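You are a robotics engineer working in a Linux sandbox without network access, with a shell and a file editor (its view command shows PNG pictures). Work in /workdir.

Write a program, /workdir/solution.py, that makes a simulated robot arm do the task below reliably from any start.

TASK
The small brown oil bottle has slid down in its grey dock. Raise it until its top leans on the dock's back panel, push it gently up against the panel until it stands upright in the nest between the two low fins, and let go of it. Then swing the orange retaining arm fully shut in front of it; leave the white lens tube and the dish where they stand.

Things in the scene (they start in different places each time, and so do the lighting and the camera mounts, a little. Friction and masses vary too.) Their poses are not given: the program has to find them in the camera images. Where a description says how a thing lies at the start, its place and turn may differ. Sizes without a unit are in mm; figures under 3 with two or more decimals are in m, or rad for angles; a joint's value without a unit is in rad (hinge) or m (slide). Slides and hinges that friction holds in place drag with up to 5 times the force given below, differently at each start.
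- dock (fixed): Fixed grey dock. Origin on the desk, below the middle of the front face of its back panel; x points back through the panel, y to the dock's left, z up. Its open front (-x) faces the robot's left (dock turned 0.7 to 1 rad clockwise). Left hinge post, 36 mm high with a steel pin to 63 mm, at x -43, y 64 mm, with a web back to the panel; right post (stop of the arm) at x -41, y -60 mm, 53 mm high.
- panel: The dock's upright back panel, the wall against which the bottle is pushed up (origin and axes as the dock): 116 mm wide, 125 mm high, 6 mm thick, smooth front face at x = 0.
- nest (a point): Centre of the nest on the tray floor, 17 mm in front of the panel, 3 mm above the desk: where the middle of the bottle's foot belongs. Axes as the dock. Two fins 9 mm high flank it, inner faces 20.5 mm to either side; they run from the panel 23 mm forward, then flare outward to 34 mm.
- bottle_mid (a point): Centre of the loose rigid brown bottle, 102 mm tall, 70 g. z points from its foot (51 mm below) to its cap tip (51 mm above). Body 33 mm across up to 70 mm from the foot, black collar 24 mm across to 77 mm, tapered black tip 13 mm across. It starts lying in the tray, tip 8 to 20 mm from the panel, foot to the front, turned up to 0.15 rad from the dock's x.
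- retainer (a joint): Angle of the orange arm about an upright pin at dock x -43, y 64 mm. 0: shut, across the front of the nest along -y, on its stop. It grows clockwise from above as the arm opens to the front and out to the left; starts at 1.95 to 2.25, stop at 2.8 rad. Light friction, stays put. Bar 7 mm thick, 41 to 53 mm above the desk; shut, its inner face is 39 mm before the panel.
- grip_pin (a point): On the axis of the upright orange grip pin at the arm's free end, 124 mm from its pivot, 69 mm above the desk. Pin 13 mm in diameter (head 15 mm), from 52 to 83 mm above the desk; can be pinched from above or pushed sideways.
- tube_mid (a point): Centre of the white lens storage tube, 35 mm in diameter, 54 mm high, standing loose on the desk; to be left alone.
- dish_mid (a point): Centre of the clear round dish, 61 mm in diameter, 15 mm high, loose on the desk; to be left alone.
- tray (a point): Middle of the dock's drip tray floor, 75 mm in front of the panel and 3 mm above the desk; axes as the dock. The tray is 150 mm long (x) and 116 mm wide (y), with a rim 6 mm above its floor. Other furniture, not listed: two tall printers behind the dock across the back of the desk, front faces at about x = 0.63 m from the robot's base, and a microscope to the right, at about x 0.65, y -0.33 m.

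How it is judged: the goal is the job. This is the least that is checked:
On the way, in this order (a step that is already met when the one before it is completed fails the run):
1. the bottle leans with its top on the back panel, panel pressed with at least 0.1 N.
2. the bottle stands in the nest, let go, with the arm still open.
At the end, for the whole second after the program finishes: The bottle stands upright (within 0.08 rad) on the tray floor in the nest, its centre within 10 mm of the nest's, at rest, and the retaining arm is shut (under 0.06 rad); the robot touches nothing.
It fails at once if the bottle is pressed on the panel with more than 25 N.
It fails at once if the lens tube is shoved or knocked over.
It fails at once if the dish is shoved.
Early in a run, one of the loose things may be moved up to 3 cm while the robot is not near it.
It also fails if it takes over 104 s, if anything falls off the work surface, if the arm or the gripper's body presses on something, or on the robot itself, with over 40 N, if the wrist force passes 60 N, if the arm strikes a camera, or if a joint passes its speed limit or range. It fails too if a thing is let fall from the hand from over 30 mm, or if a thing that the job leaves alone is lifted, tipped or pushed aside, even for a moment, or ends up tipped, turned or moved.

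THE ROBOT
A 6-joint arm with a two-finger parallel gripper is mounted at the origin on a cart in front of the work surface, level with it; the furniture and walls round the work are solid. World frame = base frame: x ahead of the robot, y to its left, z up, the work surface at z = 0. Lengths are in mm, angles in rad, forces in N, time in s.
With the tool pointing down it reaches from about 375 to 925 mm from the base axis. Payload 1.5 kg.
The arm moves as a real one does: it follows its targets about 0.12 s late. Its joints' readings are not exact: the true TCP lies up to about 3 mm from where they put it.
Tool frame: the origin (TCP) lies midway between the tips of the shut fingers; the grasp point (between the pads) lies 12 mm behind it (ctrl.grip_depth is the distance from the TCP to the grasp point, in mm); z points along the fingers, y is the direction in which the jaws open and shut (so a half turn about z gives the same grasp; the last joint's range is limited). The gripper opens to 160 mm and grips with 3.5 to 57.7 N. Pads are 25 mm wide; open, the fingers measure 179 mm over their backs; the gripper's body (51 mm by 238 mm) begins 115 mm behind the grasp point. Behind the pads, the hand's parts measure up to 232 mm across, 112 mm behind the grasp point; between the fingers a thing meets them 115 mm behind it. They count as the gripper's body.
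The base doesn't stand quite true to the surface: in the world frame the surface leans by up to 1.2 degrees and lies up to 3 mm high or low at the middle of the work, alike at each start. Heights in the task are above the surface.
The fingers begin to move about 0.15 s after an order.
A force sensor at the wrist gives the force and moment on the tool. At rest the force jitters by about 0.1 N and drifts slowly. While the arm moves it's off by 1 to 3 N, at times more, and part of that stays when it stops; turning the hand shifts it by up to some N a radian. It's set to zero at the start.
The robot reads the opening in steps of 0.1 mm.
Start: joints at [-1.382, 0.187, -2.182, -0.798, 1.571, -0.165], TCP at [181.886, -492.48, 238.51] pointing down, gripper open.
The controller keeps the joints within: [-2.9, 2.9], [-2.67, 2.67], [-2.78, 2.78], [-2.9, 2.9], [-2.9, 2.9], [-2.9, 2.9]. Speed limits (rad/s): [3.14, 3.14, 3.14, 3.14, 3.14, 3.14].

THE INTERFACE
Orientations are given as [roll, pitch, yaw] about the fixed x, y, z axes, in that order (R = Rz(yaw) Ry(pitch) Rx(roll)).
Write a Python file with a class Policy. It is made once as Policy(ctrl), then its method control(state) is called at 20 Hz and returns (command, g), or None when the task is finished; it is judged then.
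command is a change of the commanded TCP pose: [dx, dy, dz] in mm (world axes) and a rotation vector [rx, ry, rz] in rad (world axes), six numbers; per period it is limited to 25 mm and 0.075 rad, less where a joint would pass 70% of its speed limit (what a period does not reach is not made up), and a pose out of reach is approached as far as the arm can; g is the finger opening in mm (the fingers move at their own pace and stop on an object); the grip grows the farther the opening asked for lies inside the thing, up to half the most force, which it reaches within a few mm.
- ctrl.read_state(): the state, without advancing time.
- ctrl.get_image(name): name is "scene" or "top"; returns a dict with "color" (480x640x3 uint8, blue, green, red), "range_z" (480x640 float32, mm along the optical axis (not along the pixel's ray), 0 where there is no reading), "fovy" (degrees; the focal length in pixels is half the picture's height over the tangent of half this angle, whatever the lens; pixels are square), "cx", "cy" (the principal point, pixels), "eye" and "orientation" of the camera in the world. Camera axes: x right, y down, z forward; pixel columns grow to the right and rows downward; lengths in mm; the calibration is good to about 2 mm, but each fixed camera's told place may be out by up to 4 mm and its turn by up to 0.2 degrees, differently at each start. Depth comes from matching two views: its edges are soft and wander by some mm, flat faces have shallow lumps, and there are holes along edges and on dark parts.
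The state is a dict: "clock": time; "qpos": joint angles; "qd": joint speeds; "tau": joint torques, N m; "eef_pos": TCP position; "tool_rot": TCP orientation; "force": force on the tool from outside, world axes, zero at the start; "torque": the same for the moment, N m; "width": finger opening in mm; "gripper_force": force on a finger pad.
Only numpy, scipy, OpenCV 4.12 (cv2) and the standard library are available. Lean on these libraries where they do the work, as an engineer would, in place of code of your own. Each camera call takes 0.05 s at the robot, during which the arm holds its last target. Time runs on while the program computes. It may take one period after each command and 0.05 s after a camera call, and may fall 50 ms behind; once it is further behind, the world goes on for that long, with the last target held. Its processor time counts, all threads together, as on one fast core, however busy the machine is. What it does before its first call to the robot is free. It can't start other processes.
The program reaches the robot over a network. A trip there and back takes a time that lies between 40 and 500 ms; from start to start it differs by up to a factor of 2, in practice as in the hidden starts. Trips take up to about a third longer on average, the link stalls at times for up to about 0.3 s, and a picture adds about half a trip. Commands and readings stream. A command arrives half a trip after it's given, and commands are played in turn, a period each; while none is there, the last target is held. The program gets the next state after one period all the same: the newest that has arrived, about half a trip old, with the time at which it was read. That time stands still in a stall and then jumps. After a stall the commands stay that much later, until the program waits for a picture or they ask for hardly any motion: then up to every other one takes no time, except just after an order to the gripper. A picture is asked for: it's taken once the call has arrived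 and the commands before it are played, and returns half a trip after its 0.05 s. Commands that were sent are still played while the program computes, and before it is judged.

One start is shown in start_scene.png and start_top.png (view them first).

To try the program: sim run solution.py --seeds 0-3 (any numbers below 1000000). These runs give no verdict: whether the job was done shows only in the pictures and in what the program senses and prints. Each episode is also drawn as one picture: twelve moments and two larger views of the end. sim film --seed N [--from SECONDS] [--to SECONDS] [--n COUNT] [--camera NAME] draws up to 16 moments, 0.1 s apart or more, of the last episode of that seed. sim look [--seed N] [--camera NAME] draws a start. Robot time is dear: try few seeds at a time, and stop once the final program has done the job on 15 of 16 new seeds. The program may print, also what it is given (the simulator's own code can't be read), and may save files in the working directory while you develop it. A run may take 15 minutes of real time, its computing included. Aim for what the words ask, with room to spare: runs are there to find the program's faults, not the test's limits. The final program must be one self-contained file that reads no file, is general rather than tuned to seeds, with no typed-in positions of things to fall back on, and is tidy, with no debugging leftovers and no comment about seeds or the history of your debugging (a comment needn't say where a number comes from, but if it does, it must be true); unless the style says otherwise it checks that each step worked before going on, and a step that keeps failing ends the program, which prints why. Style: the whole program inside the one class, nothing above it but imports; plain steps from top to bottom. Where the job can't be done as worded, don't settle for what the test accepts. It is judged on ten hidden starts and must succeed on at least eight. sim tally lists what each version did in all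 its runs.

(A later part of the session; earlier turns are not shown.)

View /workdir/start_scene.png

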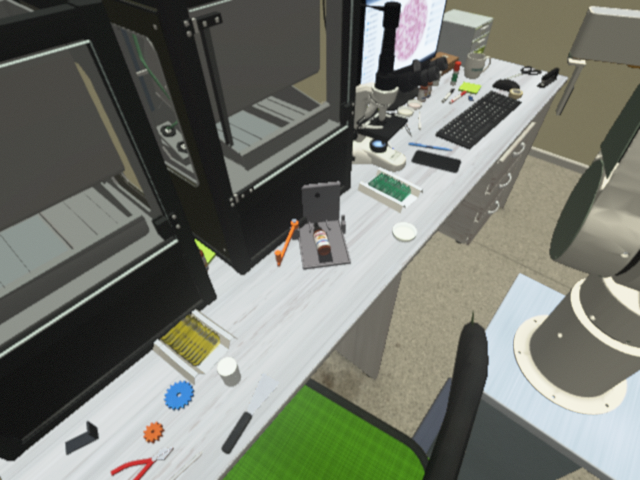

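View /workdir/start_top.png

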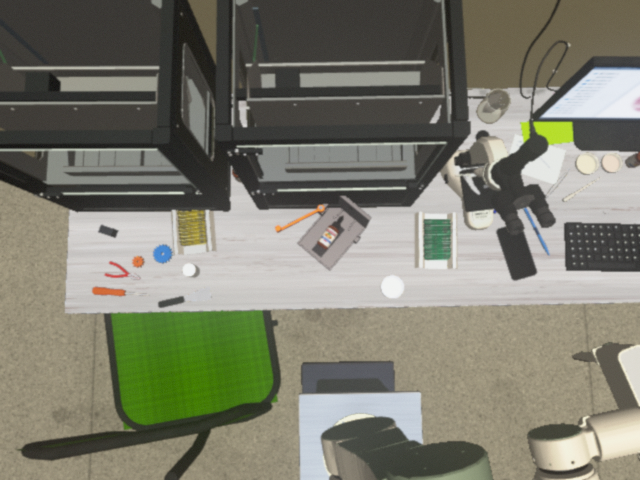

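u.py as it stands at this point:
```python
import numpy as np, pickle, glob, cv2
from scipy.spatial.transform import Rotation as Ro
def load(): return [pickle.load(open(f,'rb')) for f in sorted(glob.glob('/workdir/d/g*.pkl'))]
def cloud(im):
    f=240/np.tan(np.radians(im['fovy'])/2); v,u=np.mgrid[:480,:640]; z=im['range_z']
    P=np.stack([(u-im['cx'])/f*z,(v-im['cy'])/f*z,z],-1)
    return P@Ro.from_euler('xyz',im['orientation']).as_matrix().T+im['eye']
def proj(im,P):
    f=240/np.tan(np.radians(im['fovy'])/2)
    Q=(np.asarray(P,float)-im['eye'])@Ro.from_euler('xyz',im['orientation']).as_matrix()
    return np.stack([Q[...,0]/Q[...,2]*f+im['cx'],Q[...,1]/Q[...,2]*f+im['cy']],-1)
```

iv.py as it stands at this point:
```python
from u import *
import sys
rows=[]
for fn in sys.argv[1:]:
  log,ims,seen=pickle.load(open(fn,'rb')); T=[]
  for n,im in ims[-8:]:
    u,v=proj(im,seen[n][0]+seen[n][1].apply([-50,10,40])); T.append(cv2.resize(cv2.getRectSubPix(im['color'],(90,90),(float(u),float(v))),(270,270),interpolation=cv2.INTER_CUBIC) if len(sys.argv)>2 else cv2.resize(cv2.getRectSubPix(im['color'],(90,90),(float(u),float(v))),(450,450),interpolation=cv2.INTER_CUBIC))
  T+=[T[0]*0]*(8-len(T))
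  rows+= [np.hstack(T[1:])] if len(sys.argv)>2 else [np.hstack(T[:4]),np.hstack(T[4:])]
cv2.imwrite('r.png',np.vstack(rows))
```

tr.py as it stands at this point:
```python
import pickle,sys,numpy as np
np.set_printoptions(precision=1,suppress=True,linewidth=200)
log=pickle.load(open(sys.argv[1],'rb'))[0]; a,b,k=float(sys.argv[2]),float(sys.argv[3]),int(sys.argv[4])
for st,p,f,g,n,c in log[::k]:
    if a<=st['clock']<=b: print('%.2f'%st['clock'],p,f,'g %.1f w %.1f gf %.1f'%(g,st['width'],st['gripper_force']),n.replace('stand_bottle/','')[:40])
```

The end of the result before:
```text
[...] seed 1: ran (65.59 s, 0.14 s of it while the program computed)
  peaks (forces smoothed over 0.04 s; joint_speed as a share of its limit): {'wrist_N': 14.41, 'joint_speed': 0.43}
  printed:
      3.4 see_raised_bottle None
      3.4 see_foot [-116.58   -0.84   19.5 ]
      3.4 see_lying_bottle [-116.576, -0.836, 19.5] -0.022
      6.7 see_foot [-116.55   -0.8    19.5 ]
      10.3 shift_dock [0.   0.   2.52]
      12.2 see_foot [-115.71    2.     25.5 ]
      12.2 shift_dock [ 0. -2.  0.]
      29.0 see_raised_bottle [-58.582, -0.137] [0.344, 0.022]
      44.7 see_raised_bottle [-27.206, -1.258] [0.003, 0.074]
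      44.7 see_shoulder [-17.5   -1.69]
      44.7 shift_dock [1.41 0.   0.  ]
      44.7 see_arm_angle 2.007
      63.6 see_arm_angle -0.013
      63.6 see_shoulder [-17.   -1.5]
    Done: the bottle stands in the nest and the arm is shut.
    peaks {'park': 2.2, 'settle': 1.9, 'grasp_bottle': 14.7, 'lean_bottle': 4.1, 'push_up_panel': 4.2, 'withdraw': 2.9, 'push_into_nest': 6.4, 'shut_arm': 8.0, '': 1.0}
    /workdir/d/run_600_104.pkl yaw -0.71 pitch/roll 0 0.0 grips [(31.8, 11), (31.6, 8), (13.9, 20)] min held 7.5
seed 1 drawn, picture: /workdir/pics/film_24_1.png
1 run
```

```bash
cd /workdir; cat > fv.py <<'E'
from u import *
import sys,solution
p=solution.Policy(None); rows=[]
for fn in sys.argv[1:]:
  log,ims,seen=pickle.load(open(fn,'rb')); T=[]
  sc=[im for n,im in ims if n=='scene']; tp=[im for n,im in ims if n=='top']
  for n,im in [('scene',sc[2]),('scene',sc[3]),('top',tp[1])]:
    g,c=p.plan_view(im,seen[n],(-150,0),(-30,31),19.5); m=p.brown(c)
    T+=[c[::-1,::-1],np.dstack([m*255]*3)[::-1,::-1]]
    if im is sc[2]: print(fn,c[25:55:4,30].tolist())
  rows.append(cv2.resize(np.hstack(T),None,fx=2.6,fy=2.6))
cv2.imwrite('r.png',np.vstack([np.hstack(rows[i:i+2]) for i in range(0,len(rows),2)]))
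E
python3 fv.py d/run_560_88.pkl d/run_574_-35.pkl d/run_523_136.pkl d/run_549_17.pkl d/run_600_104.pkl d/run_571_147.pkl; cp r.png r2.png;  python3 iv.py d/run_574_-35.pkl; python3 tr.py d/run_574_-35.pkl 22 57 6
```

View /workdir/r2.png

View /workdir/r.png

```text
d/run_560_88.pkl [[57, 62, 71], [52, 63, 89], [49, 61, 87], [50, 60, 79], [49, 58, 77], [49, 58, 78], [48, 64, 99], [66, 87, 126]]
d/run_574_-35.pkl [[56, 60, 73], [50, 59, 84], [49, 58, 80], [50, 57, 77], [48, 56, 75], [49, 57, 75], [48, 58, 80], [49, 63, 100]]
d/run_523_136.pkl [[64, 69, 75], [58, 70, 94], [56, 70, 100], [56, 69, 95], [57, 69, 93], [56, 71, 103], [57, 76, 121], [126, 142, 165]]
d/run_549_17.pkl [[59, 67, 95], [56, 66, 97], [55, 63, 87], [55, 62, 83], [55, 61, 81], [53, 64, 93], [57, 74, 119], [108, 121, 154]]
d/run_600_104.pkl [[14, 38, 83], [11, 36, 77], [11, 35, 75], [13, 35, 76], [14, 41, 90], [32, 63, 125], [127, 154, 188], [223, 241, 245]]
d/run_571_147.pkl [[34, 39, 57], [18, 39, 82], [14, 35, 78], [9, 31, 67], [7, 29, 64], [10, 35, 76], [27, 56, 112], [110, 126, 161]]
22.08 [-84.9   1.8   5.7] [-0.5 -0.  -0.4] g 31.4 w 31.8 gf 15.1 grasp_bottle/carry/move/follow
22.39 [-85.1   1.7   8. ] [-0.3 -0.3 -1. ] g 31.4 w 31.8 gf 15.1 grasp_bottle/carry/move/follow
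22.70 [-84.6   1.6  12. ] [-0.7 -0.  -0.8] g 31.4 w 31.8 gf 15.1 grasp_bottle/wait
23.30 [-84.7   3.   11.8] [-0.4 -0.4 -0.2] g 31.4 w 31.8 gf 15.1 lean_bottle/carry/move/follow
23.60 [-83.2   2.8  12.8] [ 0.3 -0.3  0.2] g 31.4 w 31.8 gf 15.1 lean_bottle/carry/move/follow
23.89 [-83.1   2.7  13.3] [-0.1 -0.3 -0.8] g 31.4 w 31.8 gf 15.1 lean_bottle/carry/move/follow
24.20 [-81.8   2.5  15.2] [-0.2 -0.2 -0.6] g 31.4 w 31.8 gf 15.1 lean_bottle/carry/move/follow
24.50 [-80.8   2.   17.3] [-0.   0.  -0.8] g 31.4 w 31.8 gf 15.1 lean_bottle/carry/move/follow
24.80 [-80.4   1.2  19. ] [-0.4 -0.7 -0.8] g 31.4 w 31.8 gf 15.1 lean_bottle/carry/move/follow
25.10 [-79.5   0.6  20.8] [-0.2  0.4 -0.8] g 31.4 w 31.8 gf 15.1 lean_bottle/carry/move/follow
25.39 [-76.2   0.7  22.1] [ 0.  -0.  -0.6] g 31.4 w 31.8 gf 15.1 lean_bottle/carry/move/follow
25.69 [-67.2   0.1  21.6] [-0.  -0.2 -0.7] g 31.4 w 31.8 gf 15.1 lean_bottle/slide_up_to/carry/move/follo
26.01 [-64.    0.   21.3] [-0.3 -0.2 -0.9] g 31.4 w 31.8 gf 15.1 lean_bottle/slide_up_to/carry/move/follo
26.27 [-62.6   0.2  21.7] [ 0.2 -0.2 -0.8] g 31.4 w 31.8 gf 15.1 lean_bottle/slide_up_to/carry/move/follo
26.59 [-59.5   0.1  22.1] [-0.2 -0.1 -0.8] g 31.4 w 31.8 gf 15.1 lean_bottle/slide_up_to/carry/move/follo
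26.89 [-55.6   0.1  22.6] [-0.3 -0.1 -0.7] g 31.4 w 31.8 gf 15.1 lean_bottle/slide_up_to/carry/move/follo
27.20 [-53.6   0.5  21.6] [-5.8 -0.8 -2.4] g 31.4 w 31.8 gf 13.3 lean_bottle/slide_up_to/carry/move/follo
27.49 [-51.3   0.6  21.9] [-5.9 -0.3 -2.9] g 31.4 w 31.8 gf 12.1 lean_bottle/slide_up_to/feel/settle/wait
27.80 [-50.9   0.6  21.8] [-6.3 -0.1 -2.6] g 31.4 w 31.8 gf 12.0 lean_bottle/slide_up_to/feel/wait
28.10 [-50.9   0.6  21.8] [-6.2 -0.  -2.8] g 31.4 w 31.8 gf 12.0 lean_bottle/slide_up_to/feel
28.40 [-50.4   0.8  22. ] [-5.8 -0.1 -2.4] g 31.4 w 31.8 gf 11.7 lean_bottle/slide_up_to/feel
28.71 [-50.1   0.8  21.7] [-5.7 -0.1 -2.6] g 31.4 w 31.8 gf 11.7 lean_bottle/slide_up_to/feel
29.00 [-50.1   0.8  21.6] [-5.6 -0.2 -2.6] g 31.4 w 31.8 gf 11.6 lean_bottle/slide_up_to/feel
29.29 [-50.    0.8  21.6] [-5.1 -0.4 -2.4] g 31.4 w 31.8 gf 11.6 lean_bottle/slide_up_to/feel
29.59 [-50.    0.8  21.6] [-5.2 -0.3 -2.5] g 31.4 w 31.8 gf 11.6 lean_bottle/slide_up_to/feel
29.91 [-50.    0.8  21.5] [-5.4 -0.2 -2.2] g 31.4 w 31.8 gf 11.6 lean_bottle/slide_up_to/feel
30.20 [-50.    0.8  21.5] [-5.2 -0.2 -2.5] g 31.4 w 31.8 gf 11.6 lean_bottle/slide_up_to/feel
30.50 [-49.9   0.8  21.5] [-5.  -0.1 -2.3] g 31.4 w 31.8 gf 11.6 lean_bottle/slide_up_to/feel
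30.78 [-49.9   0.8  21.4] [-5.  -0.1 -2.2] g 31.4 w 31.8 gf 11.6 lean_bottle/slide_up_to/feel
31.10 [-49.9   0.8  21.4] [-5.1 -0.1 -2.1] g 31.4 w 31.8 gf 11.6 lean_bottle/slide_up_to/feel
31.40 [-49.9   0.8  21.4] [-5.2 -0.1 -2.1] g 31.4 w 31.8 gf 11.6 lean_bottle/slide_up_to/feel
31.71 [-49.8   0.7  21.3] [-5.2 -0.1 -2.2] g 31.4 w 31.8 gf 11.5 lean_bottle/slide_up_to/feel
31.98 [-49.7   0.7  21.3] [-5.6 -0.  -2.3] g 31.4 w 31.8 gf 11.5 lean_bottle/slide_up_to/feel
32.28 [-49.7   0.7  21.2] [-5.2 -0.1 -2.4] g 31.4 w 31.8 gf 11.5 lean_bottle/slide_up_to/feel
32.58 [-49.7   0.7  21.2] [-5.3  0.  -2.5] g 31.4 w 31.8 gf 11.5 lean_bottle/slide_up_to/feel
32.88 [-49.6   0.7  21.2] [-5.4  0.1 -2.2] g 31.4 w 31.8 gf 11.5 lean_bottle/slide_up_to/feel
33.18 [-49.6   0.7  21.1] [-5.4  0.2 -2.3] g 31.4 w 31.8 gf 11.5 lean_bottle/slide_up_to/feel
33.49 [-49.6   0.7  21.1] [-5.2  0.1 -2.1] g 31.4 w 31.8 gf 11.5 lean_bottle/slide_up_to/feel
33.80 [-49.6   0.7  21.1] [-5.2  0.3 -2. ] g 31.4 w 31.8 gf 11.5 lean_bottle/slide_up_to/feel
34.10 [-49.5   0.7  21. ] [-5.4  0.2 -1.7] g 31.4 w 31.8 gf 11.4 lean_bottle/slide_up_to/feel
34.38 [-49.5   0.7  21. ] [-5.5  0.2 -1.8] g 31.4 w 31.8 gf 11.4 lean_bottle/slide_up_to/feel
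34.68 [-49.5   0.7  21. ] [-5.5  0.3 -1.4] g 31.4 w 31.8 gf 11.4 lean_bottle/slide_up_to/move/follow
34.98 [-49.5   0.7  21. ] [-5.6  0.3 -1.5] g 36.0 w 31.8 gf 11.4 lean_bottle/let_go/set_fingers/wait
35.27 [-49.3   0.9  22.1] [-5.8 -0.3 -2.6] g 36.0 w 31.8 gf 11.4 lean_bottle/let_go/set_fingers/wait
35.60 [-47.6   0.   23.6] [-0.1  0.2 -0.4] g 36.0 w 35.9 gf 0.0 lean_bottle/let_go/set_fingers/wait
35.91 [-48.2  -0.2  23.1] [ 0.1 -0.2 -0.3] g 31.4 w 36.0 gf 0.0 push_up_panel/pinch/set_fingers/wait
36.17 [-48.3  -0.2  23. ] [-0.3 -0.1 -0.2] g 31.4 w 31.6 gf 8.3 push_up_panel/pinch/set_fingers/wait
36.40 [-48.3  -0.2  23. ] [-0.  -0.1 -0.2] g 31.4 w 31.6 gf 8.6 push_up_panel/carry/move/follow
36.76 [-48.3  -0.2  23. ] [ 0.1 -0.3 -0.1] g 31.4 w 31.6 gf 8.6 push_up_panel/slide_up_to/carry/move/fol
37.10 [-48.5  -0.1  26.1] [-0.3 -0.3 -0.8] g 31.4 w 31.6 gf 8.6 push_up_panel/slide_up_to/carry/move/fol
37.40 [-48.3  -0.1  26.2] [-0.4 -0.4 -1.4] g 31.4 w 31.6 gf 8.6 push_up_panel/slide_up_to/carry/move/fol
37.70 [-45.7   0.3  25.7] [-3.5 -0.3 -1.8] g 31.4 w 31.6 gf 8.1 push_up_panel/slide_up_to/carry/move/fol
38.00 [-40.7   0.1  26.7] [-3.1  0.1 -1.7] g 31.4 w 31.6 gf 8.2 push_up_panel/slide_up_to/carry/move/fol
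38.31 [-36.5   0.1  27. ] [-3.  -0.2 -2. ] g 31.4 w 31.6 gf 8.3 push_up_panel/slide_up_to/carry/move/fol
38.60 [-33.6   0.1  27.1] [-3.  -0.  -1.7] g 31.4 w 31.6 gf 8.3 push_up_panel/slide_up_to/feel/settle/wa
38.90 [-32.3   0.1  27.1] [-3.1 -0.3 -1.7] g 31.4 w 31.6 gf 8.3 push_up_panel/slide_up_to/feel/wait
39.20 [-32.3   0.1  27.1] [-3.1 -0.5 -1.5] g 31.4 w 31.6 gf 8.3 push_up_panel/slide_up_to/feel
39.51 [-32.1   0.3  27.2] [-3.1 -0.6 -1.5] g 31.4 w 31.6 gf 8.3 push_up_panel/slide_up_to/feel
39.80 [-31.7   0.3  26.8] [-1.9 -0.4 -0.2] g 31.4 w 31.6 gf 8.3 push_up_panel/slide_up_to/move/follow
40.11 [-31.9   0.2  26.3] [-1.1 -0.5 -0.3] g 47.0 w 31.6 gf 8.3 push_up_panel/let_go/set_fingers/wait
40.39 [-31.7   0.2  27.6] [-0.  -0.6 -0.5] g 47.0 w 41.0 gf 0.0 push_up_panel/let_go/set_fingers/wait
40.66 [-32.    0.1  27.3] [-0.4 -0.1 -0.2] g 47.0 w 47.0 gf 0.0 push_up_panel/let_go/set_fingers/wait
40.99 [-32.1   0.1  27.2] [ 0.  -0.2 -0.3] g 47.0 w 47.0 gf 0.0 withdraw/move/follow
41.28 [-35.9  -0.4  32.7] [ 0.2 -0.5 -0.9] g 47.0 w 47.0 gf 0.0 withdraw/move/follow
41.58 [-48.7   0.4  52. ] [-0.2 -0.4  0.2] g 47.0 w 47.0 gf 0.0 withdraw/move/follow
41.86 [-57.    0.6  64.4] [-0.3  0.1  0.1] g 47.0 w 47.0 gf 0.0 withdraw/move/follow
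42.21 [-57.9  -0.3  91.3] [-0.3 -0.5 -0.9] g 47.0 w 47.0 gf 0.0 withdraw/move/follow
42.48 [-57.8   0.5 137.4] [-0.2 -0.6  0.6] g 47.0 w 47.0 gf 0.0 withdraw/park/move/follow
42.79 [-57.2  -2.9 149. ] [-0.6  0.6 -1.2] g 47.0 w 47.0 gf 0.0 withdraw/park/move/follow
43.11 [-41.6 -34.9 152.6] [-0.9 -0.1 -0.3] g 47.0 w 47.0 gf 0.0 withdraw/park/move/follow
43.39 [-16.7 -85.6 160.2] [-0.3  0.7 -0.8] g 47.0 w 47.0 gf 0.0 withdraw/park/move/follow
43.59 [   2.2 -126.7  166.3] [-0.3 -0.4 -0.3] g 47.0 w 47.0 gf 0.0 withdraw/park/move/follow
43.98 [  27.8 -181.9  174.8] [-2.1  0.2 -1.4] g 47.0 w 47.0 gf 0.0 withdraw/park/move/follow
44.74 [  50.1 -219.6  182.8] [-0.5 -0.6 -0. ] g 0.0 w 47.0 gf 0.0 push_into_nest/move/follow
45.03 [  44.7 -208.1  182.4] [ 0.  -1.6 -0.3] g 0.0 w 11.8 gf 0.0 push_into_nest/move/follow
45.33 [  22.6 -173.2  176.4] [-0.5 -1.5  0.4] g 0.0 w 0.5 gf 0.0 push_into_nest/move/follow
45.64 [ -13.  -117.3  167. ] [-0.5 -0.4  0.2] g 0.0 w 0.5 gf 0.0 push_into_nest/move/follow
45.94 [-50.4 -60.7 156.6] [-0.6 -0.9 -0.5] g 0.0 w 0.5 gf 0.0 push_into_nest/move/follow
46.25 [-78.7 -16.3 149.2] [-0.3 -0.4 -0.3] g 0.0 w 0.5 gf 0.0 push_into_nest/move/follow
46.53 [-87.8  -0.3 147.3] [-0.6 -1.1 -0.4] g 0.0 w 0.5 gf 0.0 push_into_nest/move/follow
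46.85 [-86.4   1.2 138.9] [-0.2 -1.1  0.3] g 0.0 w 0.5 gf 0.0 push_into_nest/move/follow
47.14 [-84.6   0.6 111.6] [-0.1 -1.2 -0.3] g 0.0 w 0.5 gf 0.0 push_into_nest/move/follow
47.45 [-82.3  -0.2  73.8] [-0.6 -0.8 -0.3] g 0.0 w 0.5 gf 0.0 push_into_nest/move/follow
47.75 [-79.7  -0.3  40.8] [-0.2 -1.4 -0.7] g 0.0 w 0.5 gf 0.0 push_into_nest/move/follow
47.93 [-78.6  -0.2  27.9] [-0.  -1.2 -0.4] g 0.0 w 0.5 gf 0.0 push_into_nest/move/follow
48.34 [-77.6   0.3  22.8] [-0.8 -1.3  0.1] g 0.0 w 0.5 gf 0.0 push_into_nest/move/follow
48.66 [-75.9   0.6  22.8] [-0.6 -1.3 -0.1] g 0.0 w 0.5 gf 0.0 push_into_nest/move/follow
48.95 [-73.4   0.3  21.6] [-0.3 -1.  -0. ] g 0.0 w 0.5 gf 0.2 push_into_nest/move/follow
49.26 [-69.    0.1  20.5] [-0.6 -1.  -0.3] g 0.0 w 0.5 gf 0.1 push_into_nest/move/follow
49.54 [-64.4   0.1  19.4] [-0.4 -1.5 -0.1] g 0.0 w 0.5 gf 0.1 push_into_nest/move/follow
49.85 [-59.2   0.1  18.3] [-0.9 -0.8 -0.2] g 0.0 w 0.5 gf 0.1 push_into_nest/move/follow
50.15 [-54.8   0.1  17.3] [-0.5 -1.3 -0.2] g 0.0 w 0.5 gf 0.1 push_into_nest/move/follow
50.44 [-51.5   0.1  16.5] [-0.3 -0.9 -0.2] g 0.0 w 0.5 gf 0.1 push_into_nest/move/follow
50.75 [-49.6   0.1  16.1] [-0.5 -1.1 -0.2] g 0.0 w 0.5 gf 0.1 push_into_nest/feel/settle/wait
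51.05 [-49.3   0.1  16. ] [-0.4 -0.8 -0.1] g 0.0 w 0.5 gf 0.1 push_into_nest/feel
51.35 [-49.3   0.2  16. ] [-0.5 -1.  -0.3] g 0.0 w 0.5 gf 0.1 push_into_nest/feel
51.63 [-48.6   0.1  16. ] [-0.5 -1.  -0.3] g 0.0 w 0.5 gf 0.1 push_into_nest/feel
51.91 [-48.2   0.1  16. ] [-0.5 -1.  -0.3] g 0.0 w 0.5 gf 0.1 push_into_nest/feel
52.08 [-47.9   0.1  16. ] [-0.8 -0.9 -0. ] g 0.0 w 0.5 gf 0.1 push_into_nest/feel
52.55 [-47.2   0.1  16. ] [-0.4 -1.2 -0.1] g 0.0 w 0.5 gf 0.1 push_into_nest/feel
52.85 [-46.6   0.1  16. ] [-0.6 -1.1 -0.3] g 0.0 w 0.5 gf 0.1 push_into_nest/feel
53.16 [-46.1   0.1  16. ] [-0.8 -1.1 -0.3] g 0.0 w 0.5 gf 0.1 push_into_nest/feel
53.43 [-45.6   0.1  16. ] [-0.8 -1.   0.1] g 0.0 w 0.5 gf 0.1 push_into_nest/feel
53.75 [-45.    0.1  15.9] [-0.3 -1.1  0.6] g 0.0 w 0.5 gf 0.1 push_into_nest/feel
54.05 [-44.5   0.1  15.9] [-0.8 -0.8  0.4] g 0.0 w 0.5 gf 0.1 push_into_nest/feel
54.32 [-44.    0.1  15.9] [-0.8 -0.9  0.4] g 0.0 w 0.5 gf 0.1 push_into_nest/feel
54.65 [-43.4   0.1  16. ] [-0.6 -1.1 -0.1] g 0.0 w 0.5 gf 0.1 push_into_nest/feel
54.96 [-42.8   0.1  16. ] [-0.5 -1.3 -0.1] g 0.0 w 0.5 gf 0.1 push_into_nest/feel
55.25 [-42.3   0.1  16. ] [-0.3 -1.2 -0.4] g 0.0 w 0.5 gf 0.1 push_into_nest/feel
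55.55 [-41.9   0.2  16. ] [-1.1 -1.3 -0.1] g 0.0 w 0.5 gf 0.5 push_into_nest/feel
55.82 [-41.8   0.3  15.9] [-2.7 -2.   1.4] g 0.0 w 0.5 gf 1.3 push_into_nest/feel
56.13 [-41.8   0.3  15.9] [-4.8 -2.4  2.4] g 0.0 w 0.5 gf 2.3 push_into_nest/move/follow
56.45 [-41.8   0.2  16. ] [-3.1 -0.7  0.4] g 0.0 w 0.5 gf 1.5 push_into_nest/move/follow
56.73 [-46.1  -0.2  16.4] [-0.1 -0.8 -0.1] g 0.0 w 0.5 gf 0.0 withdraw/move/follow
```

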